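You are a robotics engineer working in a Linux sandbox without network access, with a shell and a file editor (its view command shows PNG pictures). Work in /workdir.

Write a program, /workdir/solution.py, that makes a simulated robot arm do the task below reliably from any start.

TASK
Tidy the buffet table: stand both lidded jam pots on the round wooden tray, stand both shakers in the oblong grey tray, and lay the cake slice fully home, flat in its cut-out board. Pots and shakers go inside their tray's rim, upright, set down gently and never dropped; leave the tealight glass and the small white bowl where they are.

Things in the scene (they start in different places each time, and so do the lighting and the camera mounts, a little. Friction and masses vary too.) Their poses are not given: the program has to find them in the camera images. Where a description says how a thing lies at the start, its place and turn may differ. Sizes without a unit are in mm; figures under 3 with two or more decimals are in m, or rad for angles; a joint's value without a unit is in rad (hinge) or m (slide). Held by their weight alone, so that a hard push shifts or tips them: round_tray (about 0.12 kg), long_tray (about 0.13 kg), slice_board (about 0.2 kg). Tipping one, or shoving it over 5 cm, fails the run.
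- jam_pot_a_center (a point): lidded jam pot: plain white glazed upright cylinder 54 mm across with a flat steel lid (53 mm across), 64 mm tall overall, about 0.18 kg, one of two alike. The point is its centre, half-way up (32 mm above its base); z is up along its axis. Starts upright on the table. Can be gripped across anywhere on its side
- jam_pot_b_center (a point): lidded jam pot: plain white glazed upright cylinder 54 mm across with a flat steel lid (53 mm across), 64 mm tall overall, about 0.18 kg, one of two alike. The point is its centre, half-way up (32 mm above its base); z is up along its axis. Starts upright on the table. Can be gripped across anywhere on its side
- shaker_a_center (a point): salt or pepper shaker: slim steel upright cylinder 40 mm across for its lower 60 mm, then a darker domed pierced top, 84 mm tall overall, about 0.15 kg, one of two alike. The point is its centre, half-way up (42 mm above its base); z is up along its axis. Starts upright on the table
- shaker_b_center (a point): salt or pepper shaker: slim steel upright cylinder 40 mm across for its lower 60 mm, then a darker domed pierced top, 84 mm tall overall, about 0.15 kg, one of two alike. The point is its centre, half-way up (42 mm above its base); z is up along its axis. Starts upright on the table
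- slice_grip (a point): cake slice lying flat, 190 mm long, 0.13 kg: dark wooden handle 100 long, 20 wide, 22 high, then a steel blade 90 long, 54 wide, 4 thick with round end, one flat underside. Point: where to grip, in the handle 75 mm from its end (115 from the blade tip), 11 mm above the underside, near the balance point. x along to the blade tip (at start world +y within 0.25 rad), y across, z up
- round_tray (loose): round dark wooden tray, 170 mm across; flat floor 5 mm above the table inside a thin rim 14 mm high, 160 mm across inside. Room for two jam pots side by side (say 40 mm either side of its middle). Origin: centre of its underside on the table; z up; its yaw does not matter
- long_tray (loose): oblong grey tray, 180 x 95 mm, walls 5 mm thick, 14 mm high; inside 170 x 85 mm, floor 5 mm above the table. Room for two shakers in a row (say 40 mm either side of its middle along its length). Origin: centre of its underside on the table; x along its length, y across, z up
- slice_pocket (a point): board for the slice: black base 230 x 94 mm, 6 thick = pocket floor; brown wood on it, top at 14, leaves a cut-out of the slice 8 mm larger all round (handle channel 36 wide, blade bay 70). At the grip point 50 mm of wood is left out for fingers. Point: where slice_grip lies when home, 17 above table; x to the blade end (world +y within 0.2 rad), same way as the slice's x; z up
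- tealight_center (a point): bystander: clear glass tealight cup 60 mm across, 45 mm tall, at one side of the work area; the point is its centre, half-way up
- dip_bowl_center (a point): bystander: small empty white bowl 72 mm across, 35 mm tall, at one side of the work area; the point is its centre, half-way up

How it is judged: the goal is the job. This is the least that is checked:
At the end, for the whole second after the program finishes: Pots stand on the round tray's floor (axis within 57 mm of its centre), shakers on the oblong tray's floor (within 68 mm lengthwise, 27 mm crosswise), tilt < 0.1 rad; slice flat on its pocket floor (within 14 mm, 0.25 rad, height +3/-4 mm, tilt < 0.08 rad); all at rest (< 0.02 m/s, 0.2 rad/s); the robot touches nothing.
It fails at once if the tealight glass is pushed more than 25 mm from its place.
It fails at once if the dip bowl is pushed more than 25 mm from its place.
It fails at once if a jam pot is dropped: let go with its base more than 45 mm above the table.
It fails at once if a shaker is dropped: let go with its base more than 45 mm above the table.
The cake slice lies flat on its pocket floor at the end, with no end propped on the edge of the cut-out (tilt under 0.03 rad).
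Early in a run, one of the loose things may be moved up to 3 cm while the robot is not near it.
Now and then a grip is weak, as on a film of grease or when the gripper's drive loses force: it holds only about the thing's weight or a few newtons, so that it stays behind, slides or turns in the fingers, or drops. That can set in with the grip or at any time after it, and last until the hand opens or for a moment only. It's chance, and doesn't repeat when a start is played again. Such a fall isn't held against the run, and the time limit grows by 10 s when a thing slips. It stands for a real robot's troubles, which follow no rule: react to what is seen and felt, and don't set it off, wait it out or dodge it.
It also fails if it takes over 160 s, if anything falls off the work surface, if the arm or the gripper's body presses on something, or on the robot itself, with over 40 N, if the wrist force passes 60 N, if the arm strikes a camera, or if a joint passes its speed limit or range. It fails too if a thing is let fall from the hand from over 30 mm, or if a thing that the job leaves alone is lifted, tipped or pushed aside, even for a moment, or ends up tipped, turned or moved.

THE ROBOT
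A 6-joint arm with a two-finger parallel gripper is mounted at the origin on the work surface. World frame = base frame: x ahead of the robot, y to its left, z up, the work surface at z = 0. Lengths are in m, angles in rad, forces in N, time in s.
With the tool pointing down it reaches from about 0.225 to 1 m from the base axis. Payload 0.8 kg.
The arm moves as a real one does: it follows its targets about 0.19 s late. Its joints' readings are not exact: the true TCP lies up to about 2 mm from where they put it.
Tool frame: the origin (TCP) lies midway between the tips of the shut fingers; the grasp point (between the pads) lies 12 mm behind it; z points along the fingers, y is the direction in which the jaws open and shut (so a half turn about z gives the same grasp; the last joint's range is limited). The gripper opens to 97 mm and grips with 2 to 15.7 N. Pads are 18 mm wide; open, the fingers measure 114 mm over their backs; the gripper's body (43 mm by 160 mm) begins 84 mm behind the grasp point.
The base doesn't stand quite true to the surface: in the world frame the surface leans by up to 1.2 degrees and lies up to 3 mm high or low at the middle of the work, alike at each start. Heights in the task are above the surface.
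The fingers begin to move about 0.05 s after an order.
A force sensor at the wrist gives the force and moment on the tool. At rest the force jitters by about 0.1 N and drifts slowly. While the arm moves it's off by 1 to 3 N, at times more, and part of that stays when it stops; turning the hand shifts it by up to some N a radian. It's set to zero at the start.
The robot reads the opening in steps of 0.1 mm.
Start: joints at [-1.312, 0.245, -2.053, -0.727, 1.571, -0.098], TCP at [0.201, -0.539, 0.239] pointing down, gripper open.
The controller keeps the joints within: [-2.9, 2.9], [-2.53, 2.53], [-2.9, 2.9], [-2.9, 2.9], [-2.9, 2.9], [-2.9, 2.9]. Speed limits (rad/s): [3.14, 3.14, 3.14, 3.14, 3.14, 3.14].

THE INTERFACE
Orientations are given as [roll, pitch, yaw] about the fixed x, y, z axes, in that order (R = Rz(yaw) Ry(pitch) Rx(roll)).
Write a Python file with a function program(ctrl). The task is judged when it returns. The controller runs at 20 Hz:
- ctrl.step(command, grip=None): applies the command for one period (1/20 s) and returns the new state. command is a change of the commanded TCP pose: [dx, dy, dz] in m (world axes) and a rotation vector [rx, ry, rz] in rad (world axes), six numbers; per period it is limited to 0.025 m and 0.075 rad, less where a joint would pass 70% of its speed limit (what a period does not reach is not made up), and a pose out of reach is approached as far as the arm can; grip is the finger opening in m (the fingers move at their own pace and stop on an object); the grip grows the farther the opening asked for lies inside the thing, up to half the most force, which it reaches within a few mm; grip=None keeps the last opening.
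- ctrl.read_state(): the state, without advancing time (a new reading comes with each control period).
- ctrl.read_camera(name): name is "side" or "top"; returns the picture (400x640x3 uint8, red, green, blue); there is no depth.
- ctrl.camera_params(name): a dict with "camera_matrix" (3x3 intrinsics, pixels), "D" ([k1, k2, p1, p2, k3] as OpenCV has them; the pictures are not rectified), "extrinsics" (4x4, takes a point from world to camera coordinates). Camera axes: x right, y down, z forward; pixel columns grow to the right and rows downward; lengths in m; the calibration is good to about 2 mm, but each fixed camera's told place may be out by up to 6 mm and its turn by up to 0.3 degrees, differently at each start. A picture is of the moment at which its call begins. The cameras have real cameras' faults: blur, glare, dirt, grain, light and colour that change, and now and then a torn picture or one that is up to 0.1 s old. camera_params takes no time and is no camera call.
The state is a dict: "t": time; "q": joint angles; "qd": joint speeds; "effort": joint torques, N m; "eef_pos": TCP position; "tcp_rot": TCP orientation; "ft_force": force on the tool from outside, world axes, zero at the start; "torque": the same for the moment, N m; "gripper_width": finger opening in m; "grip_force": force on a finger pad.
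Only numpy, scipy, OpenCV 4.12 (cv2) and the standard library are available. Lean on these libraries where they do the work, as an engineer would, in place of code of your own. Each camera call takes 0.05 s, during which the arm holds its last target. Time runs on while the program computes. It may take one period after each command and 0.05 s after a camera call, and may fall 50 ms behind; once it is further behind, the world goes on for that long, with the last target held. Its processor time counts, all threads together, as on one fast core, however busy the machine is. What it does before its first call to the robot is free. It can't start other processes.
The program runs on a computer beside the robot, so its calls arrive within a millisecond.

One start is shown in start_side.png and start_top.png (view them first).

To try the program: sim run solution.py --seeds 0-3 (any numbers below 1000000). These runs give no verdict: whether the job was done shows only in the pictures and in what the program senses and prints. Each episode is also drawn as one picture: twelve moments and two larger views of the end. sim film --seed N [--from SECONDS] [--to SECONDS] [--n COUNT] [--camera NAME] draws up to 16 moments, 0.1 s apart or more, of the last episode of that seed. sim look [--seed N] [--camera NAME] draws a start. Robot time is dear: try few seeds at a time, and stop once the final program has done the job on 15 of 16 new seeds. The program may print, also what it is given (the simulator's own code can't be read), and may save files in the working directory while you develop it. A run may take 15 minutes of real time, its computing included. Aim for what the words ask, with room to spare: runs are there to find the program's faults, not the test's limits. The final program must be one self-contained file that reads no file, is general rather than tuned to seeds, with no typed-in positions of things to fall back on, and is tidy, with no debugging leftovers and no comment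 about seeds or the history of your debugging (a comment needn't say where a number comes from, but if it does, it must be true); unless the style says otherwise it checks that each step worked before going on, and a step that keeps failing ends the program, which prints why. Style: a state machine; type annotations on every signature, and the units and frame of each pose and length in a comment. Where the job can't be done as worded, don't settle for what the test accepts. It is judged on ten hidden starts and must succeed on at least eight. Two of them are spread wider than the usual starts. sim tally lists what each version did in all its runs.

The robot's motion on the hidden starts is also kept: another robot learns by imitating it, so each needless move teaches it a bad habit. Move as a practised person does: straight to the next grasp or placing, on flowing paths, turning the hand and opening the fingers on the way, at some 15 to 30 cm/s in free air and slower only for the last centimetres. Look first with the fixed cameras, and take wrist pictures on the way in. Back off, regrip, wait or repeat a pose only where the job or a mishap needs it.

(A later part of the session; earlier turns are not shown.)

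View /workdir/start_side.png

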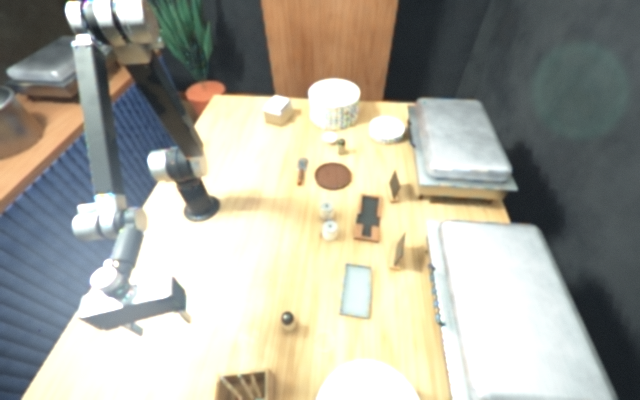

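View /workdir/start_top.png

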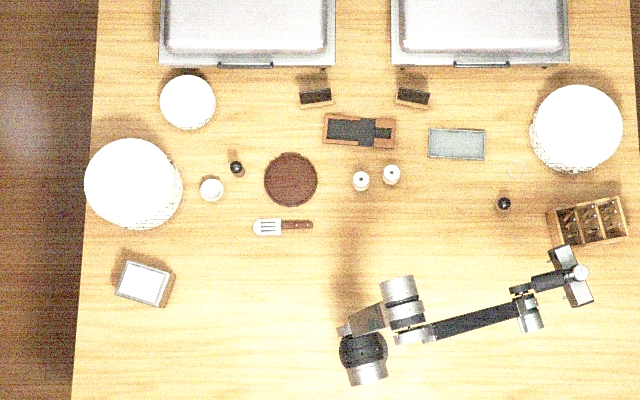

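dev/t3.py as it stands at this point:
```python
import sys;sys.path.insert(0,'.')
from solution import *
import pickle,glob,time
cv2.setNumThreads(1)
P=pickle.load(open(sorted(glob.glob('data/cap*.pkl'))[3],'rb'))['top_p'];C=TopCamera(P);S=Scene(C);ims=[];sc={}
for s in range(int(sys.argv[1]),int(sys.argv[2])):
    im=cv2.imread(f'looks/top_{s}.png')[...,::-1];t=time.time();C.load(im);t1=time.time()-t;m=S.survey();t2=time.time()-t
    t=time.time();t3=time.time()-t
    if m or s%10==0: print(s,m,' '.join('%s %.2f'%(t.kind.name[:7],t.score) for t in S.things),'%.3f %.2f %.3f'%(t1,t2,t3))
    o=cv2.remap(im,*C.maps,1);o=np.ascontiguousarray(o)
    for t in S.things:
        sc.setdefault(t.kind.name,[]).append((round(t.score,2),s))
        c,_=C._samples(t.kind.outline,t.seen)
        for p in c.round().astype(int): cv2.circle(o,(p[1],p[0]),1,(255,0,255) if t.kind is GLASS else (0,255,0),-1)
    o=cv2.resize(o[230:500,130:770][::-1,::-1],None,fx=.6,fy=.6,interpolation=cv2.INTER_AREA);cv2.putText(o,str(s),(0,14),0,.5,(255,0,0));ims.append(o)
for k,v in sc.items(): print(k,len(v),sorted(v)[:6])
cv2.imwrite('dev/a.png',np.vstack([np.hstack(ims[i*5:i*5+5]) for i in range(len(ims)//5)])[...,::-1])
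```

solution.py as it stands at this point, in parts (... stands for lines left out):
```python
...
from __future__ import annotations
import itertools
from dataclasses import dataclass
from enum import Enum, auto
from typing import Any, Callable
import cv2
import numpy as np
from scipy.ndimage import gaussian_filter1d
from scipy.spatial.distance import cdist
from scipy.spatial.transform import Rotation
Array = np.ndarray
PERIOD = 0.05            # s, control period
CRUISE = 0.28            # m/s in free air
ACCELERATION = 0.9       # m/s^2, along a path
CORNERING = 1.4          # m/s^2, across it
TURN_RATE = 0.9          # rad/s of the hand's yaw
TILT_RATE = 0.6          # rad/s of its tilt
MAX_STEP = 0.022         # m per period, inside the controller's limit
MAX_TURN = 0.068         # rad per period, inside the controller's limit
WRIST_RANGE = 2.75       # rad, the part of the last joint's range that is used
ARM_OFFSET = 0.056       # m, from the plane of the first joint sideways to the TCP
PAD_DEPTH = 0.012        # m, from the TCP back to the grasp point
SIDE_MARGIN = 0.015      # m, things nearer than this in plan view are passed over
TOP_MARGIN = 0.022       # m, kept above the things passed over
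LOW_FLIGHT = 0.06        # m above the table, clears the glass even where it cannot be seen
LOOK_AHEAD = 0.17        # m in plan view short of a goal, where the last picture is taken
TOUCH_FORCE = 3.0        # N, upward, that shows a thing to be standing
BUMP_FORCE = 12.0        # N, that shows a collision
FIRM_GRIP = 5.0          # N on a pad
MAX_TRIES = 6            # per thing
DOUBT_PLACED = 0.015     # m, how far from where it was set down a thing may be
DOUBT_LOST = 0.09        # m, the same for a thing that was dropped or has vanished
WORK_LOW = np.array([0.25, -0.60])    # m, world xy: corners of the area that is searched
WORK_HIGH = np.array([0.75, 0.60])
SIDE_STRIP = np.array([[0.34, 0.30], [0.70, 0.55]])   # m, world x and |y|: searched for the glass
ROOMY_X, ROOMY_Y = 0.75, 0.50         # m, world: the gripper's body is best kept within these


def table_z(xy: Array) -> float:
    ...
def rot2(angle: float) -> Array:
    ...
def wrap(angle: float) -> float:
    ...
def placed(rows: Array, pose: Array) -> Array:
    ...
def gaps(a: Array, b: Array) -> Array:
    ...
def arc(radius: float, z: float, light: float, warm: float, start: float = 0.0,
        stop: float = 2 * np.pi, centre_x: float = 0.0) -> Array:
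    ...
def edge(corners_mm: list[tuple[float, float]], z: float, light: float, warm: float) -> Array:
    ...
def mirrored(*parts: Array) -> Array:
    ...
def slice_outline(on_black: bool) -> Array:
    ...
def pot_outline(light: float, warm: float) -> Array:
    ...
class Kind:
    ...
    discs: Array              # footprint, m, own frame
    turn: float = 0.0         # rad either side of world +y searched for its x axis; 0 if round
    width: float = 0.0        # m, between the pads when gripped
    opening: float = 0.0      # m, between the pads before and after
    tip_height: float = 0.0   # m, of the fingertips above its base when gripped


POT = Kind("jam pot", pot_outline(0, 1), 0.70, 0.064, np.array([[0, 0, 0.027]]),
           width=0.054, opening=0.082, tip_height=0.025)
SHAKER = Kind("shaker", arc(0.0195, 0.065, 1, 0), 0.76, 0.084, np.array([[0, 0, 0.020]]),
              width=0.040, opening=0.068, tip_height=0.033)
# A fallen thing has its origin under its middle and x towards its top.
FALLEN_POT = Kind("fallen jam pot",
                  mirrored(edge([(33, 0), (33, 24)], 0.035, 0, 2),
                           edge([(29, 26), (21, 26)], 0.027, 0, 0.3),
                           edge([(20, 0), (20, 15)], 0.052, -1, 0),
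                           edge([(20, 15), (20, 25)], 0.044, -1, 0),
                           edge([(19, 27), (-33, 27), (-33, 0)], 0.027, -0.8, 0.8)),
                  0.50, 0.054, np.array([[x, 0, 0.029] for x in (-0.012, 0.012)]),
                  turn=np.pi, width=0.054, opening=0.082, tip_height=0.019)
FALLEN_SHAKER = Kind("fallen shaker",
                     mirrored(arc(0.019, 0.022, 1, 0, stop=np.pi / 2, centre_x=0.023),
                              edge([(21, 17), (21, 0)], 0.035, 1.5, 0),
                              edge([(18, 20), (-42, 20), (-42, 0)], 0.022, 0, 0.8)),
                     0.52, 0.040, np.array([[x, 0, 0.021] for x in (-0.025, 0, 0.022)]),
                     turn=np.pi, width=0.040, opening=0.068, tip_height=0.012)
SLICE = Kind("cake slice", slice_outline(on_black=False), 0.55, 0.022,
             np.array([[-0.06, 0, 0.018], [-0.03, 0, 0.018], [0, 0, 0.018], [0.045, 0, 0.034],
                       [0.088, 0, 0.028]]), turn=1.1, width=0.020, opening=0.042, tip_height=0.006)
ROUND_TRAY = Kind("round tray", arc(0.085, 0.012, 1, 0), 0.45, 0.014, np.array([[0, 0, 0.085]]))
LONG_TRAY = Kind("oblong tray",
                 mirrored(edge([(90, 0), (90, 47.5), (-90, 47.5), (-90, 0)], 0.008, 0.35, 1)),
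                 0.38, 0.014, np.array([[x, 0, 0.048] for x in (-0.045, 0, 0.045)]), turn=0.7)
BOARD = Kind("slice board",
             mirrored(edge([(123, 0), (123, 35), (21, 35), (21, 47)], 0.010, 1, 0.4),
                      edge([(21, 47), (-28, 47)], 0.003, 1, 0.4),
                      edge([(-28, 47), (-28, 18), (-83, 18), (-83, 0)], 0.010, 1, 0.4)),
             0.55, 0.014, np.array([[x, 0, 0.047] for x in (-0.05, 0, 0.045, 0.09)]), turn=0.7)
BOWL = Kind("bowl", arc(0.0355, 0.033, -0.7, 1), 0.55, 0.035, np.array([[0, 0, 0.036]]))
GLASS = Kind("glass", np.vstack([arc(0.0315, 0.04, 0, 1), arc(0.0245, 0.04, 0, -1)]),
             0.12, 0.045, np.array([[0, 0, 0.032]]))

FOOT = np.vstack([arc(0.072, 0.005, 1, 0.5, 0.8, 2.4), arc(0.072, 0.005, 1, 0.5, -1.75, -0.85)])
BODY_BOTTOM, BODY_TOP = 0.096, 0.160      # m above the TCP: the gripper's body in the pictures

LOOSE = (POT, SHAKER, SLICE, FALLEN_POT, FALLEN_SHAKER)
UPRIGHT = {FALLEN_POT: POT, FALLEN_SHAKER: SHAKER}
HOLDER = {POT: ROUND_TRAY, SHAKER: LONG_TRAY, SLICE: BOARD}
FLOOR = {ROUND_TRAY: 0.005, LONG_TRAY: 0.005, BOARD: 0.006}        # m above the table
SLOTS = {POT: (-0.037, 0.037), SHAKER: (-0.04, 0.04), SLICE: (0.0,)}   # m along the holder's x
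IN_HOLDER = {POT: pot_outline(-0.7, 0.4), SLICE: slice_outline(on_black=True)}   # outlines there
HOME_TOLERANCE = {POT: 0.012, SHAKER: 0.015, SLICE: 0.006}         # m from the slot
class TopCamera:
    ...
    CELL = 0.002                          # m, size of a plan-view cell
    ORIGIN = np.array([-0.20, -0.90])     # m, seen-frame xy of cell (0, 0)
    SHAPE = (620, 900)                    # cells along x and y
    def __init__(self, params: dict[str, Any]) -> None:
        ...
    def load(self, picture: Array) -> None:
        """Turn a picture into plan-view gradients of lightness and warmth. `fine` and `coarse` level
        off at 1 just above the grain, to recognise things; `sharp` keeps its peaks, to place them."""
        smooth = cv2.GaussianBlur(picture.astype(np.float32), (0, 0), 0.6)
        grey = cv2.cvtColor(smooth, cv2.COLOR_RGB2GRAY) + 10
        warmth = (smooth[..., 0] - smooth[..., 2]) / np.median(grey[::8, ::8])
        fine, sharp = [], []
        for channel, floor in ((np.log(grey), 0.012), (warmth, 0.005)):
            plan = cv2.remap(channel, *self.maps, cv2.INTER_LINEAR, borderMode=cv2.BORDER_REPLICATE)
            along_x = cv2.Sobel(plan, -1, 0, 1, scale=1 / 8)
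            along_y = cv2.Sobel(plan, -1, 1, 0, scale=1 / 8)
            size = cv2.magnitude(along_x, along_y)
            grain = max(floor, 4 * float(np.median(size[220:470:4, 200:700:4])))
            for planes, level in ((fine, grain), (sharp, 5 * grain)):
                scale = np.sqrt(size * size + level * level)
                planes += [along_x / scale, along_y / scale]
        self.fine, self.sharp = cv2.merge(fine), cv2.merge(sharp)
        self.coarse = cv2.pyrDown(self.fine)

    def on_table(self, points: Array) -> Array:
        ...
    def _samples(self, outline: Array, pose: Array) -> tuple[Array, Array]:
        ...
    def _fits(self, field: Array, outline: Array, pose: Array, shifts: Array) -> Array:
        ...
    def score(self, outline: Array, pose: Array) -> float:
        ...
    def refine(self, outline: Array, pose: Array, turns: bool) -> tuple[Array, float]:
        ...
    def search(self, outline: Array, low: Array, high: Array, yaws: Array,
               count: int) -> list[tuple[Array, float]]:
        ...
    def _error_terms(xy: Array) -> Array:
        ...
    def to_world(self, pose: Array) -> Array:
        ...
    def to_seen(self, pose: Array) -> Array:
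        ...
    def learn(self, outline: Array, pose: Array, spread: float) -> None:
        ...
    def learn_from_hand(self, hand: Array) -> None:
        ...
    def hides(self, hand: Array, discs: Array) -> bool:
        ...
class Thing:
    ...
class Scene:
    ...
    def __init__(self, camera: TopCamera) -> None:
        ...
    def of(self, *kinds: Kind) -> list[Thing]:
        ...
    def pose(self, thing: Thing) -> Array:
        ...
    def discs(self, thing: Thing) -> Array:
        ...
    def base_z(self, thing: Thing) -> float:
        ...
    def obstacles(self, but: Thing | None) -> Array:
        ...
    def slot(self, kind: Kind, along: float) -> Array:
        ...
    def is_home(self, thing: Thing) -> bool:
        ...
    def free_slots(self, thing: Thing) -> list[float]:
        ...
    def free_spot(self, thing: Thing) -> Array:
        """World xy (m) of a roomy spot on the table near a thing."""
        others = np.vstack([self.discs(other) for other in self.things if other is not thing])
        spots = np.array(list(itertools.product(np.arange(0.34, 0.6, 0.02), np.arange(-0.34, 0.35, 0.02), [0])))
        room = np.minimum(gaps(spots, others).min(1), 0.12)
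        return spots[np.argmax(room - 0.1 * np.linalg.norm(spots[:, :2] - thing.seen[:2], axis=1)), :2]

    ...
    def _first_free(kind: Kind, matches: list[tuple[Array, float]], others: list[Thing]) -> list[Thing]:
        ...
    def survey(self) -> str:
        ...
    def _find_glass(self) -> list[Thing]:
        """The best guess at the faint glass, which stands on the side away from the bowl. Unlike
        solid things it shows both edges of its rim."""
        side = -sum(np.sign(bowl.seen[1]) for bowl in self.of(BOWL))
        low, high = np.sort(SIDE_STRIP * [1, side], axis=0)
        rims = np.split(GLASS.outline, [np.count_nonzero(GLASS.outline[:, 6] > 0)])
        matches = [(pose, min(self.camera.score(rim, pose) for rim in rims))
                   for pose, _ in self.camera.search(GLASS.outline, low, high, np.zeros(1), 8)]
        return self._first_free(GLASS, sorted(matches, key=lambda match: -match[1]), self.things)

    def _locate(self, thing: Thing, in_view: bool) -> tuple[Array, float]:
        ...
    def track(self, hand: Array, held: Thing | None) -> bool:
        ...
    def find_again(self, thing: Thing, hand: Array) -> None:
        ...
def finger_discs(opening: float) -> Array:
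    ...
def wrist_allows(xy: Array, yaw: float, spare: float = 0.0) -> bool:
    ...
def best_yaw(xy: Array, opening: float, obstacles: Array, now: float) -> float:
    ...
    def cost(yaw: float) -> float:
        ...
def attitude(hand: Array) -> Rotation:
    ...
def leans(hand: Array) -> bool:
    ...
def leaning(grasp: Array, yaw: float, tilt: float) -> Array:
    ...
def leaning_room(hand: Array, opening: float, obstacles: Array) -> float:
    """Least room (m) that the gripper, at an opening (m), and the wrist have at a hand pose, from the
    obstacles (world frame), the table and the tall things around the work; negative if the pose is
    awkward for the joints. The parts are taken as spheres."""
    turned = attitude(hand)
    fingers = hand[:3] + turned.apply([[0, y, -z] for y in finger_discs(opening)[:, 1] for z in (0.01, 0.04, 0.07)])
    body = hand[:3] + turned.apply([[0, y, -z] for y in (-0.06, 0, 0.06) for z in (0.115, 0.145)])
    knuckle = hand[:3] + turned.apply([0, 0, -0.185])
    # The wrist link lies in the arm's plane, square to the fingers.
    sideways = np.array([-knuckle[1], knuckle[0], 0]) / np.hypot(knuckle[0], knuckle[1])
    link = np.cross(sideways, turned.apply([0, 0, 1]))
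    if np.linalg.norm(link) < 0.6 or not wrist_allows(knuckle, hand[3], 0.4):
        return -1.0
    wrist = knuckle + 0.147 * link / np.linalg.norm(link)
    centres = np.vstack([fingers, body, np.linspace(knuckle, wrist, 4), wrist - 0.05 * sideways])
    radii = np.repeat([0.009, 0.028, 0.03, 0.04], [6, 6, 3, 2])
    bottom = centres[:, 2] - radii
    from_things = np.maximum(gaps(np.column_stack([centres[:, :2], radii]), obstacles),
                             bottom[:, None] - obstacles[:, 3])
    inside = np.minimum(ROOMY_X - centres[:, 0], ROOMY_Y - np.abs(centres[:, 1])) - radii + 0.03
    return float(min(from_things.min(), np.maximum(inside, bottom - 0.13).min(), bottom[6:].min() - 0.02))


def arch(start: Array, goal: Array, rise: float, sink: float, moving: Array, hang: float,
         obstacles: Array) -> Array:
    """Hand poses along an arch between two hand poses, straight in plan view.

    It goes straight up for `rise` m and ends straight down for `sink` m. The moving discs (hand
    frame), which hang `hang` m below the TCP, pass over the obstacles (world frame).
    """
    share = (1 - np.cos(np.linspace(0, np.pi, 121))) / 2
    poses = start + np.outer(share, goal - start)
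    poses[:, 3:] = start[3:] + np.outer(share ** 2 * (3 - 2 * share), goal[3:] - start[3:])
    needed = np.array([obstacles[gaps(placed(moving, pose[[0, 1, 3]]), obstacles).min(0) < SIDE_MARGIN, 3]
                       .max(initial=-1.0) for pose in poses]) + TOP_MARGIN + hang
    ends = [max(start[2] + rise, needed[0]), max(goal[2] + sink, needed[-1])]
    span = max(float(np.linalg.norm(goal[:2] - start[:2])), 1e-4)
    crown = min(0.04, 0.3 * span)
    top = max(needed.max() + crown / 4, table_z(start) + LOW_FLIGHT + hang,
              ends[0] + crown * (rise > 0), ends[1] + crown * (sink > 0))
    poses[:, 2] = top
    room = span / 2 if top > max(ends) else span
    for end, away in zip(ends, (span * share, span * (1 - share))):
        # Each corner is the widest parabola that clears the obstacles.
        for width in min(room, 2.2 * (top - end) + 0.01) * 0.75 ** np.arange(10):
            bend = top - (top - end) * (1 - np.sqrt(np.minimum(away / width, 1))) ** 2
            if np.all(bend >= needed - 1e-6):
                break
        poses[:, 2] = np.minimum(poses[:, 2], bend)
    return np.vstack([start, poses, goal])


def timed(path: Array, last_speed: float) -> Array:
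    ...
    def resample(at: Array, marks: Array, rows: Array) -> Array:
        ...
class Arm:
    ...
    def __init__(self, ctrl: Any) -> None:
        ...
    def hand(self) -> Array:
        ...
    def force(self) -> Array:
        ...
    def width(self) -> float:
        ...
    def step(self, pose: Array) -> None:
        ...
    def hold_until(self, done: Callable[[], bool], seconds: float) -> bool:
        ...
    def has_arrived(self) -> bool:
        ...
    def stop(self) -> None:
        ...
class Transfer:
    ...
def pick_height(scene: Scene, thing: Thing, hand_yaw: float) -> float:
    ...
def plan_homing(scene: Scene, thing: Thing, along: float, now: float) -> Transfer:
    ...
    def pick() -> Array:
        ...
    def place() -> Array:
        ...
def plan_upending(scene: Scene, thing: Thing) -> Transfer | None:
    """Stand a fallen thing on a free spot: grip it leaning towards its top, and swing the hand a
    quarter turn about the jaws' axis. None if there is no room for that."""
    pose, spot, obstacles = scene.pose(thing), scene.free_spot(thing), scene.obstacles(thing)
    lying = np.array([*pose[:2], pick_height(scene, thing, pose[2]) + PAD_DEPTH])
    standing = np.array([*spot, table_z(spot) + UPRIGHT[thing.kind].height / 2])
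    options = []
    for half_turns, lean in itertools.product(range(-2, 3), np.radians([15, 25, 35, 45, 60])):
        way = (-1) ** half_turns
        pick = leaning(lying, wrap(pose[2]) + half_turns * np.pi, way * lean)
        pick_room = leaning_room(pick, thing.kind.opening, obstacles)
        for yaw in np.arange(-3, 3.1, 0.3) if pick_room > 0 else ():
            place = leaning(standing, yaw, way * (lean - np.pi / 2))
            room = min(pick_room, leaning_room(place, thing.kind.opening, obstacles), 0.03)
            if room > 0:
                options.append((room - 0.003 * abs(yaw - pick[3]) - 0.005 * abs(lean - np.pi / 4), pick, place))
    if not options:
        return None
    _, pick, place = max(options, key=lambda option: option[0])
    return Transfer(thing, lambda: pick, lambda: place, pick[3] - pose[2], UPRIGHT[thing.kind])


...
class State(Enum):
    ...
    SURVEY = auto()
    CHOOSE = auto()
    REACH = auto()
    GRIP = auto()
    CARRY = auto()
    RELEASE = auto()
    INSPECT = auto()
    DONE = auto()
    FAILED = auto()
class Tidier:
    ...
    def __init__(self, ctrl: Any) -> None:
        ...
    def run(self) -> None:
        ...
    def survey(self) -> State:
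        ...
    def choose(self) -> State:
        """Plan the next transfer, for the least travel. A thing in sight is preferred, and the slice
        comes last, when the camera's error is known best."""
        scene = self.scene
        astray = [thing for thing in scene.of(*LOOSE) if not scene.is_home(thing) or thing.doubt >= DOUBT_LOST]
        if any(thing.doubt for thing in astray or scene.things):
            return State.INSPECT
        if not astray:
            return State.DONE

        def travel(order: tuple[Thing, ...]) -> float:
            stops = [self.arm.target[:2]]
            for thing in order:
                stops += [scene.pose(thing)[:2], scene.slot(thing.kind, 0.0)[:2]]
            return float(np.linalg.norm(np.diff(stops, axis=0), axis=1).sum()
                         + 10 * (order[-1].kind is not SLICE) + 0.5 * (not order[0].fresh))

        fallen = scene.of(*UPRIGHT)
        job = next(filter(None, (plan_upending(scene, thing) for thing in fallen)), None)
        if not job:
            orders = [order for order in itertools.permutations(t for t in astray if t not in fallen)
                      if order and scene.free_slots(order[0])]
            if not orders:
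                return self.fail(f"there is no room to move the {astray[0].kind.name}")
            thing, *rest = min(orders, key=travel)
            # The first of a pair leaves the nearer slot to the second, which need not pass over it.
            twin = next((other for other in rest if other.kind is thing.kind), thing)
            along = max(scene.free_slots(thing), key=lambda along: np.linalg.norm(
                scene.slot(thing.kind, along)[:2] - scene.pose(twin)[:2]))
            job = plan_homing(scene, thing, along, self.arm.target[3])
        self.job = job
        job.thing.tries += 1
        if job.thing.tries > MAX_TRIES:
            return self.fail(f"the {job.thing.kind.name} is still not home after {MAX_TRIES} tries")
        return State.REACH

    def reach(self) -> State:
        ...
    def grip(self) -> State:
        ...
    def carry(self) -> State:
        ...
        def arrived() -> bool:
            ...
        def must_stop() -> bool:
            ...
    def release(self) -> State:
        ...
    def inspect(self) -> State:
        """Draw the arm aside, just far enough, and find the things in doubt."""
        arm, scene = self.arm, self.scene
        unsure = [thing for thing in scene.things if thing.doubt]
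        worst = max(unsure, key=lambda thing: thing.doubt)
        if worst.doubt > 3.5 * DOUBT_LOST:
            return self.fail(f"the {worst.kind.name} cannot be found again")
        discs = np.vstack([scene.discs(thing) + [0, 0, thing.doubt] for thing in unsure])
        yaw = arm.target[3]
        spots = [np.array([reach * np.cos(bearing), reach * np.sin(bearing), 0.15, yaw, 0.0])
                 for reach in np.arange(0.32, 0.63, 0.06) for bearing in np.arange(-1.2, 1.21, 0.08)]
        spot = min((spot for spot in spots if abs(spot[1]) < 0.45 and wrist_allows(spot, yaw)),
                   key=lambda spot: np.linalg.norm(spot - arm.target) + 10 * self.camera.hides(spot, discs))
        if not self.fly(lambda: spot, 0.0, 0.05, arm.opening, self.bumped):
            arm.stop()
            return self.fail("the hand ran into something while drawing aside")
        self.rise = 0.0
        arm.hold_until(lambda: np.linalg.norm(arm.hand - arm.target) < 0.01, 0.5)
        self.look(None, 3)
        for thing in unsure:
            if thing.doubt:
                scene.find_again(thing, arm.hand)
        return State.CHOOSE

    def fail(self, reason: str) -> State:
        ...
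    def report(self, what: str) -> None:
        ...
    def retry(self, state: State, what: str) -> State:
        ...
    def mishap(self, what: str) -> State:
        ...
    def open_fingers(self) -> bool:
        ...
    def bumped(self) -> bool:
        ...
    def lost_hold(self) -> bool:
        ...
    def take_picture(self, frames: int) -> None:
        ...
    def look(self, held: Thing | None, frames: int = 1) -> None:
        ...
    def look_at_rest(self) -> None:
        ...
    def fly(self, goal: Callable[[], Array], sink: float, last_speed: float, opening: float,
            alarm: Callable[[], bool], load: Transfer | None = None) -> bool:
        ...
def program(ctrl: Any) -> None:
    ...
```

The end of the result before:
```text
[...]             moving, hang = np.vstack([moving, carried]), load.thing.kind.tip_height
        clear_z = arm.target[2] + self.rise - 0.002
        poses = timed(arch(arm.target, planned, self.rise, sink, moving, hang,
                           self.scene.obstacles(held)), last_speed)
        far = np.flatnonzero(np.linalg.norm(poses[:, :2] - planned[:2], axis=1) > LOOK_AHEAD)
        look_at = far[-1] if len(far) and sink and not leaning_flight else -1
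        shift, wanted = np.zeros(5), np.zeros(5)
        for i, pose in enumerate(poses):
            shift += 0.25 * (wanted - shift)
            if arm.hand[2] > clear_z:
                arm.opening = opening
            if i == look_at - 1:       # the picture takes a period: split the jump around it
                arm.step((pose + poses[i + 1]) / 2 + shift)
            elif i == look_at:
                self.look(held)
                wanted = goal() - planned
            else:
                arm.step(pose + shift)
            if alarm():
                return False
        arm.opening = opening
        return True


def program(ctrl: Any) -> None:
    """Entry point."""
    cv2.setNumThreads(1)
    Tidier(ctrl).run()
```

```bash
cd /workdir; python3 - <<'E'
s=open('solution.py').read()
def rep(a,b):
    global s
    assert a in s,a
    s=s.replace(a,b)
a=s.index("        side = -sum(");b=s.index("        return self._first_free(GLASS")
s=s[:a]+'''        sides = [-np.sign(bowl.seen[1]) for bowl in self.of(BOWL)] or [-1, 1]
        rims = np.split(GLASS.outline, [np.count_nonzero(GLASS.outline[:, 6] > 0)])
        matches = []
        for side in sides:
            low, high = np.sort(SIDE_STRIP * [1, side], axis=0)
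            matches += [(pose, min(self.camera.score(rim, pose) for rim in rims))
                        for pose, _ in self.camera.search(GLASS.outline, low, high, np.zeros(1), 8)]
'''+s[b:]
rep("pot_outline(0, 1), 0.70","pot_outline(0, 1), 0.66")
a=s.index("    needed = np.array([obstacles[");b=s.index("    crown = min(")
s=s[:a]+'''    span = max(float(np.linalg.norm(goal[:2] - start[:2])), 1e-4)
    margins = np.interp(span * np.minimum(share, 1 - share), [0.02, 0.08], SIDE_MARGIN)
    near = np.array([gaps(placed(moving, pose[[0, 1, 3]]), obstacles).min(0) for pose in poses])
    needed = np.where(near < margins[:, None], obstacles[:, 3], -1.0).max(1) + TOP_MARGIN + hang
    ends = [max(start[2] + rise, needed[0]), max(goal[2] + sink, needed[-1])]
'''+s[b:]
rep("SIDE_MARGIN = 0.015      # m, things nearer than this in plan view are passed over","SIDE_MARGIN = (0.015, 0.033)   # m at a path's ends and between: nearer things are passed over")
rep("FOOT = np.vstack","# The parts of the rim of the robot's foot that the arm leaves in view at the start; world frame.\nFOOT = np.vstack")
rep("            grain = max(floor, 4 * float(np.median(size[220:470:4, 200:700:4])))","            grain = max(floor, 4 * float(np.median(size[220:470:4, 200:700:4])))   # over the work area")
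rep('''                options.append((room - 0.003 * abs(yaw - pick[3]) - 0.005 * abs(lean - np.pi / 4), pick, place))''','''                effort = 0.003 * abs(yaw - pick[3]) + 0.005 * abs(lean - np.pi / 4)
                options.append((room - effort, pick, place))''')
rep('''        astray = [thing for thing in scene.of(*LOOSE) if not scene.is_home(thing) or thing.doubt >= DOUBT_LOST]''','''        astray = [thing for thing in scene.of(*LOOSE)
                  if thing.doubt >= DOUBT_LOST or not scene.is_home(thing)]''')
rep('''    fingers = hand[:3] + turned.apply([[0, y, -z] for y in finger_discs(opening)[:, 1] for z in (0.01, 0.04, 0.07)])''','''    fingers = hand[:3] + turned.apply([[0, y, -z] for y in finger_discs(opening)[:, 1]
                                       for z in (0.01, 0.04, 0.07)])''')
rep('''        spots = np.array(list(itertools.product(np.arange(0.34, 0.6, 0.02), np.arange(-0.34, 0.35, 0.02), [0])))''','''        spots = np.array([[x, y, 0] for x in np.arange(0.34, 0.6, 0.02)
                          for y in np.arange(-0.34, 0.35, 0.02)])''')
rep("        yaw = arm.target[3]\n        spots","        yaw = arm.target[3]\n        # Hand poses to choose from, on arcs about the base and above the tallest thing.\n        spots")
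rep("DOUBT_LOST = 0.09        # m, the same for a thing that was dropped or has vanished","DOUBT_LOST = 0.09        # m, the same for a thing that was dropped")
open('solution.py','w').write(s)
E
awk 'length>110' solution.py; sed -n 262,620p solution.py; python3 dev/t3.py 80 90 | head -4
```

```bash
cd /workdir; sed -i '1s/.*/FAULTS=[(1,13,.001),None,(20,6,.001),None,(1,11,.001)]/' dev/fault.py; sim run dev/fault.py --seeds 16-17
```

```text
        for pitch in (0.0016, 0.0004):     # m; the turn's pitch moves a point 0.1 m out as far
            yaws = pose[2] + (ticks * pitch / 0.1 if turns else np.zeros(1))
            fits = np.array([self._fits(self.sharp, outline, np.array([*pose[:2], yaw]), grid * pitch)
                             for yaw in yaws])
            turn, shift = np.unravel_index(fits.argmax(), fits.shape)
            pose = np.array([*pose[:2] + grid[shift] * pitch, yaws[turn]])
        return pose, self.score(outline, pose)

    def search(self, outline: Array, low: Array, high: Array, yaws: Array,
               count: int) -> list[tuple[Array, float]]:
        """The best poses and scores, best first, between two corners (m, xy); seen frame."""
        middle, z = (low + high) / 2, outline[:, 2].mean()
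        first, centre, last = (self.on_table(np.array([[*low, z], [*middle, z], [*high, z]]))
                               - self.ORIGIN) / (2 * self.CELL)
        first, last = first.astype(int), last.astype(int) + 1
        maps = []
        for yaw in yaws:
            cells, weights = self._samples(outline, np.array([*middle, yaw]))
            cells = np.round(cells / 2 - centre).astype(int)
            kernel = np.zeros((*(np.ptp(cells, axis=0) + 1), 4), np.float32)
            np.add.at(kernel, tuple((cells - cells.min(0)).T), weights)
            a, b = first + cells.min(0), last + cells.max(0) + 1
            maps.append(cv2.matchTemplate(self.coarse[a[0]:b[0], a[1]:b[1]], kernel, cv2.TM_CCORR))
        best, best_yaw = np.max(maps, 0), yaws[np.argmax(maps, 0)]
        found = []
        for _ in range(count):
            i, j = np.unravel_index(best.argmax(), best.shape)
            xy = middle + (first + [i, j] - centre) * 2 * self.CELL * (1 - z / self.eye[2])
            found.append(self.refine(outline, np.array([*xy, best_yaw[i, j]]), len(yaws) > 1))
            cv2.circle(best, (int(j), int(i)), 7, -1, -1)
        return sorted(found, key=lambda match: -match[1])

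    @staticmethod
    def _error_terms(xy: Array) -> Array:
        """Matrix that takes the error's four numbers to an offset (m) at xy (m, either frame)."""
        return np.array([[1, 0, -xy[1], xy[0]], [0, 1, xy[0], xy[1]]])

    def to_world(self, pose: Array) -> Array:
        """A seen-frame pose in the world frame."""
        return pose - [*self._error_terms(pose) @ self.error, self.error[2]]

    def to_seen(self, pose: Array) -> Array:
        """A world-frame pose in the seen frame."""
        return pose + [*self._error_terms(pose) @ self.error, self.error[2]]

    def learn(self, outline: Array, pose: Array, spread: float) -> None:
        """Kalman update of the error from a part of the robot at a known pose (world frame);
        spread (m) is how well that part can be located."""
        guess = self.to_seen(pose)
        seen, score = self.search(outline, guess[:2] - 0.016, guess[:2] + 0.016, pose[2:], 1)[0]
        terms, surprise = self._error_terms(pose), seen[:2] - guess[:2]
        inverse = np.linalg.inv(terms @ self.covariance @ terms.T + spread ** 2 * np.eye(2))
        if score > 0.45 and surprise @ inverse @ surprise < 12:
            gain = self.covariance @ terms.T @ inverse
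            self.error = self.error + gain @ surprise
            self.covariance = self.covariance - gain @ terms @ self.covariance

    def learn_from_hand(self, hand: Array) -> None:
        """Update the error from the silhouette of the gripper's body at a hand pose."""
        ends = [(21.5, 30), (21.5, 80), (-21.5, 80), (-21.5, 30)]
        outline = mirrored(edge(ends, hand[2] - table_z(hand), 1, 0.5))
        faces_camera = outline[:, 3:5] @ rot2(hand[3]).T @ (self.eye[:2] - hand[:2]) > 0
        outline[:, 2] += np.where(faces_camera, BODY_BOTTOM, BODY_TOP)
        self.learn(outline, hand[[0, 1, 3]], 0.0025)

    def hides(self, hand: Array, discs: Array) -> bool:
        """Whether the arm at a hand pose may cover any of the discs (world frame)."""
        tip = self.on_table(hand[:3] + [0, 0, BODY_TOP])
        arm = np.column_stack([np.linspace([0, 0], tip, 16), np.linspace(0.15, 0.10, 16)])
        return bool(gaps(arm, discs).min() < 0)


@dataclass(eq=False)
class Thing:
    """One thing on the table."""
    kind: Kind
    seen: Array                # pose, seen frame
    score: float               # match score in full view
    doubt: float = 0.0         # m, how far from there it may be; 0 once it has been seen there
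    fresh: bool = True         # seen in the latest picture
    tries: int = 0


class Scene:
    """What is on the table, kept up to date from the camera."""

    def __init__(self, camera: TopCamera) -> None:
        self.camera = camera
        self.things: list[Thing] = []

    def of(self, *kinds: Kind) -> list[Thing]:
        """The things of the given kinds."""
        return [thing for thing in self.things if thing.kind in kinds]

    def pose(self, thing: Thing) -> Array:
        """A thing's pose, world frame."""
        return self.camera.to_world(thing.seen)

    def discs(self, thing: Thing) -> Array:
        """A thing's footprint, world frame."""
        return placed(thing.kind.discs, self.pose(thing))

    def base_z(self, thing: Thing) -> float:
        """World height (m) of what a thing stands on: the table or a holder's floor."""
        point = np.array([[*self.pose(thing)[:2], 0]])
        floors = [FLOOR[holder.kind] for holder in self.of(*FLOOR)
                  if gaps(point, self.discs(holder)).min() < 0]
        return table_z(point[0]) + max(floors, default=0.0)

    def obstacles(self, but: Thing | None) -> Array:
        """Discs of the things that stand out, each with the height of its top (m); world frame."""
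        return np.array([[*disc, self.base_z(thing) + thing.kind.height]
                         for thing in self.things if thing is not but and thing.kind not in FLOOR
                         for disc in self.discs(thing)])

    def slot(self, kind: Kind, along: float) -> Array:
        """Pose (world frame) of the place `along` m from the origin of this kind's holder."""
        holder = self.pose(self.of(HOLDER[kind])[0])
        return holder + [*rot2(holder[2]) @ [along, 0], 0]

    def is_home(self, thing: Thing) -> bool:
        """Whether every part of a thing lies where it would in one of its slots."""
        for along in SLOTS.get(thing.kind, ()):
            miss = self.discs(thing) - placed(thing.kind.discs, self.slot(thing.kind, along))
            if np.linalg.norm(miss, axis=1).max() < HOME_TOLERANCE[thing.kind]:
                return True
        return False

    def free_slots(self, thing: Thing) -> list[float]:
        """The slots (m along the holder's x) for a thing that nothing else stands in."""
        others = np.vstack([self.discs(other) for other in self.of(*LOOSE) if other is not thing])
        return [along for along in SLOTS[thing.kind]
                if gaps(placed(thing.kind.discs, self.slot(thing.kind, along)), others).min() > 0.003]

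    def free_spot(self, thing: Thing) -> Array:
        """World xy (m) of a roomy spot on the table near a thing."""
        others = np.vstack([self.discs(other) for other in self.things if other is not thing])
        spots = np.array([[x, y, 0] for x in np.arange(0.34, 0.6, 0.02)
                          for y in np.arange(-0.34, 0.35, 0.02)])
        room = np.minimum(gaps(spots, others).min(1), 0.12)
        return spots[np.argmax(room - 0.1 * np.linalg.norm(spots[:, :2] - thing.seen[:2], axis=1)), :2]

    @staticmethod
    def _first_free(kind: Kind, matches: list[tuple[Array, float]], others: list[Thing]) -> list[Thing]:
        """The first good match (seen frame), if any, that overlaps none of the other things."""
        for pose, score in matches:
            discs = placed(kind.discs, pose)
            if score >= kind.min_score and all(
                    gaps(discs, placed(other.kind.discs, other.seen)).min() > -0.016 for other in others):
                return [Thing(kind, pose, score)]
        return []

    def survey(self) -> str:
        """Find everything afresh; returns the name of a missing thing, or an empty string."""
        self.things = []
        # The large things come first. The small round ones resemble each other, so the best match
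        # of any of them is taken in turn.
        for counts in ({ROUND_TRAY: 1, BOARD: 1, LONG_TRAY: 1, SLICE: 1}, {POT: 2, SHAKER: 2, BOWL: 1}):
            matches = []
            for kind, count in counts.items():
                yaws = np.pi / 2 + np.linspace(-kind.turn, kind.turn, 1 + round(kind.turn / 0.05))
                matches += [(kind, match) for match in self.camera.search(
                    kind.outline, WORK_LOW, WORK_HIGH, yaws, 2 if kind.turn else 4 * count)]
            for kind, match in sorted(matches, key=lambda item: -item[1][1]):
                if len(self.of(kind)) < counts[kind]:
                    self.things += self._first_free(kind, [match], self.things)
            for kind, count in counts.items():
                if len(self.of(kind)) < count and kind is not BOWL:
                    return kind.name
        self.things += self._find_glass()
        return ""

    def _find_glass(self) -> list[Thing]:
        """The best guess at the faint glass, which stands on the side away from the bowl. Unlike
        solid things it shows both edges of its rim."""
        sides = [-np.sign(bowl.seen[1]) for bowl in self.of(BOWL)] or [-1, 1]
        rims = np.split(GLASS.outline, [np.count_nonzero(GLASS.outline[:, 6] > 0)])
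        matches = []
        for side in sides:
            low, high = np.sort(SIDE_STRIP * [1, side], axis=0)
            matches += [(pose, min(self.camera.score(rim, pose) for rim in rims))
                        for pose, _ in self.camera.search(GLASS.outline, low, high, np.zeros(1), 8)]
        return self._first_free(GLASS, sorted(matches, key=lambda match: -match[1]), self.things)

    def _locate(self, thing: Thing, in_view: bool) -> tuple[Array, float]:
        """The pose (seen frame) and score of a thing within a few cm of where it is thought to be."""
        kind, outline = thing.kind, thing.kind.outline
        if kind in IN_HOLDER and np.linalg.norm(thing.seen[:2] - self.of(HOLDER[kind])[0].seen[:2]) < 0.055:
            outline = IN_HOLDER[kind]
        pose, score = self.camera.refine(outline, thing.seen, kind.turn > 0)
        if score < 0.93 * thing.score and (in_view or not thing.doubt):
            yaws = thing.seen[2] + (np.array([-0.15, 0, 0.15]) if kind.turn else np.zeros(1))
            matches = self.camera.search(outline, thing.seen[:2] - 0.036, thing.seen[:2] + 0.036, yaws, 1)
            others = [other for other in self.of(*LOOSE) if other is not thing and kind in LOOSE]
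            for match in self._first_free(kind, matches, others):
                if match.score > score + 0.1:
                    return match.seen, match.score
        return pose, score

    def track(self, hand: Array, held: Thing | None) -> bool:
        """Follow the loose things in a picture taken at a hand pose; returns whether one of them
        has shifted or vanished."""
        changed = False
        for thing in self.of(*LOOSE, *FLOOR):
            if thing is held or thing.doubt >= DOUBT_LOST:
                continue
            in_view = not self.camera.hides(hand, self.discs(thing))
            pose, score = self._locate(thing, in_view)
            shifted = not thing.doubt and np.linalg.norm(pose[:2] - thing.seen[:2]) > 0.005
            # A large thing's shift shows even when the arm covers part of it.
            needed = thing.score * (0.7 if shifted and thing.kind not in (POT, SHAKER) else 0.92)
            thing.fresh = score > (min(needed, thing.kind.min_score) if in_view else needed)
            if thing.fresh:
                thing.seen, thing.doubt, changed = pose, 0.0, changed or shifted
            elif in_view and not thing.doubt and thing.kind in LOOSE:
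                thing.doubt, changed = DOUBT_PLACED, True
        return bool(changed)

    def find_again(self, thing: Thing, hand: Array) -> None:
        """Look for a thing in doubt at any turn, clear of the arm at a hand pose; if it is not
        found the doubt grows."""
        low, high = (np.clip(thing.seen[:2] + way * (thing.doubt + 0.08), WORK_LOW, WORK_HIGH)
                     for way in (-1, 1))
        others = [other for other in self.of(*LOOSE, BOWL) if not other.doubt]
        found = []
        for kind in next((pair for pair in UPRIGHT.items() if thing.kind in pair), (thing.kind,)):
            # Each quarter of the turns gives its own best, so that look-alike turns are told apart.
            quarters = np.split(np.linspace(-np.pi, np.pi, 52), 4) if kind.turn else [np.zeros(1)]
            outlines = [kind.outline] + ([IN_HOLDER[kind]] if kind in IN_HOLDER else [])
            for outline, yaws in itertools.product(outlines, quarters):
                matches = [(pose, score) for pose, score in self.camera.search(outline, low, high, yaws, 3)
                           if not self.camera.hides(hand, placed(kind.discs, pose))]
                found += self._first_free(kind, matches, others)
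        if found:
            best = max(found, key=lambda match: match.score)
            thing.kind, thing.seen, thing.score, thing.doubt = best.kind, best.seen, best.score, 0.0
        else:
            thing.doubt += DOUBT_LOST


# ---------------------------------------------------------------------------------------- motion

def finger_discs(opening: float) -> Array:
    """Footprint (m, hand frame) of the fingers at an opening (m)."""
    return np.array([[0, side * (opening / 2 + 0.003), 0.010] for side in (-1, 1)])


def wrist_allows(xy: Array, yaw: float, spare: float = 0.0) -> bool:
    """Whether the last joint can give the hand this yaw at xy (m, world frame) with an angle to
    spare (rad)."""
    first_joint = np.arctan2(xy[1], xy[0]) - np.arcsin(ARM_OFFSET / np.hypot(xy[0], xy[1]))
    return bool(abs(first_joint - yaw) < WRIST_RANGE - spare)


def best_yaw(xy: Array, opening: float, obstacles: Array, now: float) -> float:
    """Hand yaw (rad) at xy (m) that leaves the open fingers room and is a small turn from `now`;
    world frame."""
    def cost(yaw: float) -> float:
        gap = gaps(placed(finger_discs(opening), np.array([*xy[:2], yaw])), obstacles).min()
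        reach = np.abs(xy[:2]) + 0.08 * np.abs([np.sin(yaw), np.cos(yaw)])
        overhang = np.maximum(reach - [ROOMY_X, ROOMY_Y], 0).sum()
        return 150 * max(0.02 - gap, 0) + 20 * overhang + abs(yaw - now)

    return min((yaw for yaw in now + np.arange(-30, 31) * 0.1 if wrist_allows(xy, yaw)), key=cost)


def attitude(hand: Array) -> Rotation:
    """The tool's orientation (world frame) at a hand pose."""
    return Rotation.from_euler("xyz", [np.pi, hand[4], hand[3]])


def leans(hand: Array) -> bool:
    """Whether a hand pose is tilted."""
    return bool(abs(hand[4]) > 0.01)


def leaning(grasp: Array, yaw: float, tilt: float) -> Array:
    """The hand pose with its grasp point at `grasp` (m, xyz) and the given angles (rad); world frame."""
    hand = np.array([*grasp, yaw, tilt])
    hand[:3] += attitude(hand).apply([0, 0, PAD_DEPTH])
    return hand


def leaning_room(hand: Array, opening: float, obstacles: Array) -> float:
    """Least room (m) that the gripper, at an opening (m), and the wrist have at a hand pose, from the
    obstacles (world frame), the table and the tall things around the work; negative if the pose is
    awkward for the joints. The parts are taken as spheres."""
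    turned = attitude(hand)
    fingers = hand[:3] + turned.apply([[0, y, -z] for y in finger_discs(opening)[:, 1]
                                       for z in (0.01, 0.04, 0.07)])
    body = hand[:3] + turned.apply([[0, y, -z] for y in (-0.06, 0, 0.06) for z in (0.115, 0.145)])
    knuckle = hand[:3] + turned.apply([0, 0, -0.185])
    # The wrist link lies in the arm's plane, square to the fingers.
    sideways = np.array([-knuckle[1], knuckle[0], 0]) / np.hypot(knuckle[0], knuckle[1])
    link = np.cross(sideways, turned.apply([0, 0, 1]))
    if np.linalg.norm(link) < 0.6 or not wrist_allows(knuckle, hand[3], 0.4):
        return -1.0
    wrist = knuckle + 0.147 * link / np.linalg.norm(link)
    centres = np.vstack([fingers, body, np.linspace(knuckle, wrist, 4), wrist - 0.05 * sideways])
    radii = np.repeat([0.009, 0.028, 0.03, 0.04], [6, 6, 3, 2])
    bottom = centres[:, 2] - radii
    from_things = np.maximum(gaps(np.column_stack([centres[:, :2], radii]), obstacles),
                             bottom[:, None] - obstacles[:, 3])
    inside = np.minimum(ROOMY_X - centres[:, 0], ROOMY_Y - np.abs(centres[:, 1])) - radii + 0.03
    return float(min(from_things.min(), np.maximum(inside, bottom - 0.13).min(), bottom[6:].min() - 0.02))


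def arch(start: Array, goal: Array, rise: float, sink: float, moving: Array, hang: float,
         obstacles: Array) -> Array:
    """Hand poses along an arch between two hand poses, straight in plan view.

    It goes straight up for `rise` m and ends straight down for `sink` m. The moving discs (hand
    frame), which hang `hang` m below the TCP, pass over the obstacles (world frame).
    """
    share = (1 - np.cos(np.linspace(0, np.pi, 121))) / 2
    poses = start + np.outer(share, goal - start)
    poses[:, 3:] = start[3:] + np.outer(share ** 2 * (3 - 2 * share), goal[3:] - start[3:])
    span = max(float(np.linalg.norm(goal[:2] - start[:2])), 1e-4)
    margins = np.interp(span * np.minimum(share, 1 - share), [0.02, 0.08], SIDE_MARGIN)
    near = np.array([gaps(placed(moving, pose[[0, 1, 3]]), obstacles).min(0) for pose in poses])
    needed = np.where(near < margins[:, None], obstacles[:, 3], -1.0).max(1) + TOP_MARGIN + hang
    ends = [max(start[2] + rise, needed[0]), max(goal[2] + sink, needed[-1])]
    crown = min(0.04, 0.3 * span)
    top = max(needed.max() + crown / 4, table_z(start) + LOW_FLIGHT + hang,
              ends[0] + crown * (rise > 0), ends[1] + crown * (sink > 0))
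    poses[:, 2] = top
    room = span / 2 if top > max(ends) else span
    for end, away in zip(ends, (span * share, span * (1 - share))):
        # Each corner is the widest parabola that clears the obstacles.
        for width in min(room, 2.2 * (top - end) + 0.01) * 0.75 ** np.arange(10):
            bend = top - (top - end) * (1 - np.sqrt(np.minimum(away / width, 1))) ** 2
            if np.all(bend >= needed - 1e-6):
                break
        poses[:, 2] = np.minimum(poses[:, 2], bend)
    return np.vstack([start, poses, goal])


def timed(path: Array, last_speed: float) -> Array:
    """A path of hand poses sampled once a period, slowing to `last_speed` (m/s) for its end."""
    def resample(at: Array, marks: Array, rows: Array) -> Array:
        return np.column_stack([np.interp(at, marks, column) for column in rows.T])

    moves = np.diff(path, axis=0) * [1, 1, 1, CRUISE / TURN_RATE, CRUISE / TILT_RATE]
    marks = np.r_[0, np.cumsum(np.linalg.norm(moves, axis=1) + 1e-9)]
    along, spacing = np.linspace(0, marks[-1], 4 + int(marks[-1] / 0.003), retstep=True)
    poses = resample(along, marks, path)
    bend = np.linalg.norm(gaussian_filter1d(np.gradient(poses[:, :3], axis=0), 3, axis=0, order=1,
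                                            mode="nearest"), axis=1) / spacing ** 2
    limit = np.minimum(np.sqrt(CORNERING / (bend + 1e-6)), last_speed + 4 * (along[-1] - along))
    limit = np.minimum(limit, CRUISE)
    limit[0] = 0.0
    speed = np.sqrt(np.min(limit ** 2 + 2 * ACCELERATION * np.abs(along[:, None] - along), axis=1))
    times = np.r_[0, np.cumsum(2 * spacing / (speed[1:] + speed[:-1]))]
    return resample(np.arange(PERIOD, times[-1] + PERIOD, PERIOD), times, poses)


class Arm:
    """The controller, addressed in absolute hand poses."""

80  slice b 0.93 round t 0.92 oblong  0.88 cake sl 0.84 jam pot 0.98 shaker 0.98 shaker 0.98 jam pot 0.98 bowl 0.90 glass 0.50 0.035 0.62 0.000
88 shaker cake sl 0.87 oblong  0.85 slice b 0.80 round t 0.63 shaker 0.97 jam pot 0.95 jam pot 0.95 bowl 0.90 0.015 0.55 0.000
slice board 10 [(0.8, 88), (0.85, 82), (0.92, 87), (0.93, 80), (0.93, 85), (0.94, 86)]
round tray 10 [(0.63, 88), (0.86, 89), (0.91, 86), (0.92, 80), (0.92, 84), (0.92, 85)]
```

```text
seed 16: ran (59.33 s, 1.53 s of it while the program computed)
  peaks (forces smoothed over 0.04 s; joint_speed as a share of its limit): {'wrist_N': 9.12, 'joint_speed': 0.34}
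  printed:
    fault jam pot (1, 13, 0.001) 3.9
    4.7 s, jam pot: it slipped out of the fingers
      5.8 inspect CHOOSE jam pot [ 0.5577 -0.0533  0.1504 -1.2132  0.0012] w 0.0821 F [ 0.2  0.4 -0.5] err [-5.1 -8.4 -0.9  3.6]
    fault shaker None 8.2
    fault shaker (20, 6, 0.001) 13.3
    14.8 s, shaker: it slipped out of the fingers
     16.6 inspect CHOOSE fallen shaker [ 0.5756  0.2354  0.151  -0.9047 -0.    ] w 0.0680 F [-0.1  0.3  0.2] err [-4.8 -8.5 -1.3  3.9]
      upend [ 0.567 -0.003  0.012 -0.189 -0.436] [ 0.51  -0.037  0.036 -0.3    1.134]
    fault fallen shaker None 20.2
     24.8 carry RELEASE shaker [ 0.5099 -0.037   0.0392 -0.3002  1.1354] w 0.0398 F [-0.7  3.   8.6] err [-4.8 -8.5 -1.3  3.9]
     28.1 inspect CHOOSE shaker [ 0.4871  0.1154  0.1557 -0.3035 -0.0025] w 0.0680 F [ 0.7  0.3 -0.4] err [-4.8 -8.5 -1.3  3.9]
    fault shaker None 30.2
     32.2 carry RELEASE shaker [ 0.7139  0.0526  0.0452 -0.0405 -0.0073] w 0.0398 F [-0.7  0.1  9.5] err [-4.8 -8.6 -1.4  3.9]
    fault jam pot None 35.7
    fault jam pot None 42.1
    fault cake slice (1, 11, 0.001) 48.0
    48.7 s, cake slice: it slipped out of the fingers
     50.2 inspect CHOOSE cake slice [ 0.4089 -0.1657  0.1504  1.4414 -0.0006] w 0.0420 F [0.3 2.1 0.1] err [-5.1 -8.3 -1.1  4.9]
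    fault cake slice None 53.3
     57.9 inspect CHOOSE cake slice [ 0.5327 -0.3265  0.1512  1.7593  0.0007] w 0.0420 F [-0.6  2.8 -0.5] err [-5.2 -8.3 -1.2  5.2]
    Done: everything was seen in its place.
    [('cak', 2, [-0.0, 2.0, -12.0]), ('sha', 1, [2.0, -0.0]), ('sha', 3, [1.0, -1.0]), ('jam', 2, [1.0, 0.0]), ('jam', 1, [0.0, 5.0])] pics 43
    /workdir/data/run_1799215959479.pkl
seed 17: ran (24.21 s, 1.06 s of it while the program computed)
  peaks (forces smoothed over 0.04 s; joint_speed as a share of its limit): {'wrist_N': 34.54, 'joint_speed': 0.32}
  printed:
    fault jam pot (1, 13, 0.001) 3.8
    4.6 s, jam pot: it slipped out of the fingers
      6.0 inspect CHOOSE jam pot [ 0.6142 -0.1081  0.1509 -1.2132  0.0002] w 0.0821 F [0.5 0.7 0.7] err [-10.2   5.3  -0.4   4.2]
    fault shaker None 8.7
    fault shaker (20, 6, 0.001) 14.7
    16.1 s, shaker: it slipped out of the fingers
     18.0 inspect CHOOSE fallen shaker [ 0.4716  0.4044  0.151  -1.2142 -0.0001] w 0.0680 F [ 0.3  0.1 -0.1] err [-10.1   5.   -0.9   4.3]
      upend [ 0.66   0.26   0.015  1.559 -0.262] [ 0.409  0.163  0.037 -0.3    1.309]
    22.8 s, fallen shaker: the hand ran into something on the way
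     22.9 inspect FAILED fallen shaker [ 0.6638  0.2677  0.0411  1.5645 -0.2787] w 0.0681 F [-3.3  1.2 16.2] err [-10.1   5.   -0.9   4.3]
    Stopped: the hand ran into something while drawing aside.
    [('cak', 0, [-147.0, -94.0, -252.0]), ('sha', 1, [0.0, -2.0]), ('jam', 0, [-111.0, 504.0]), ('jam', 1, [-90.0, -87.0])] pics 21
    /workdir/data/run_1799215931217.pkl
seed 16 drawn, picture: /workdir/pics/film_26_16.png
seed 17 drawn, picture: /workdir/pics/film_26_17.png
2 run
```

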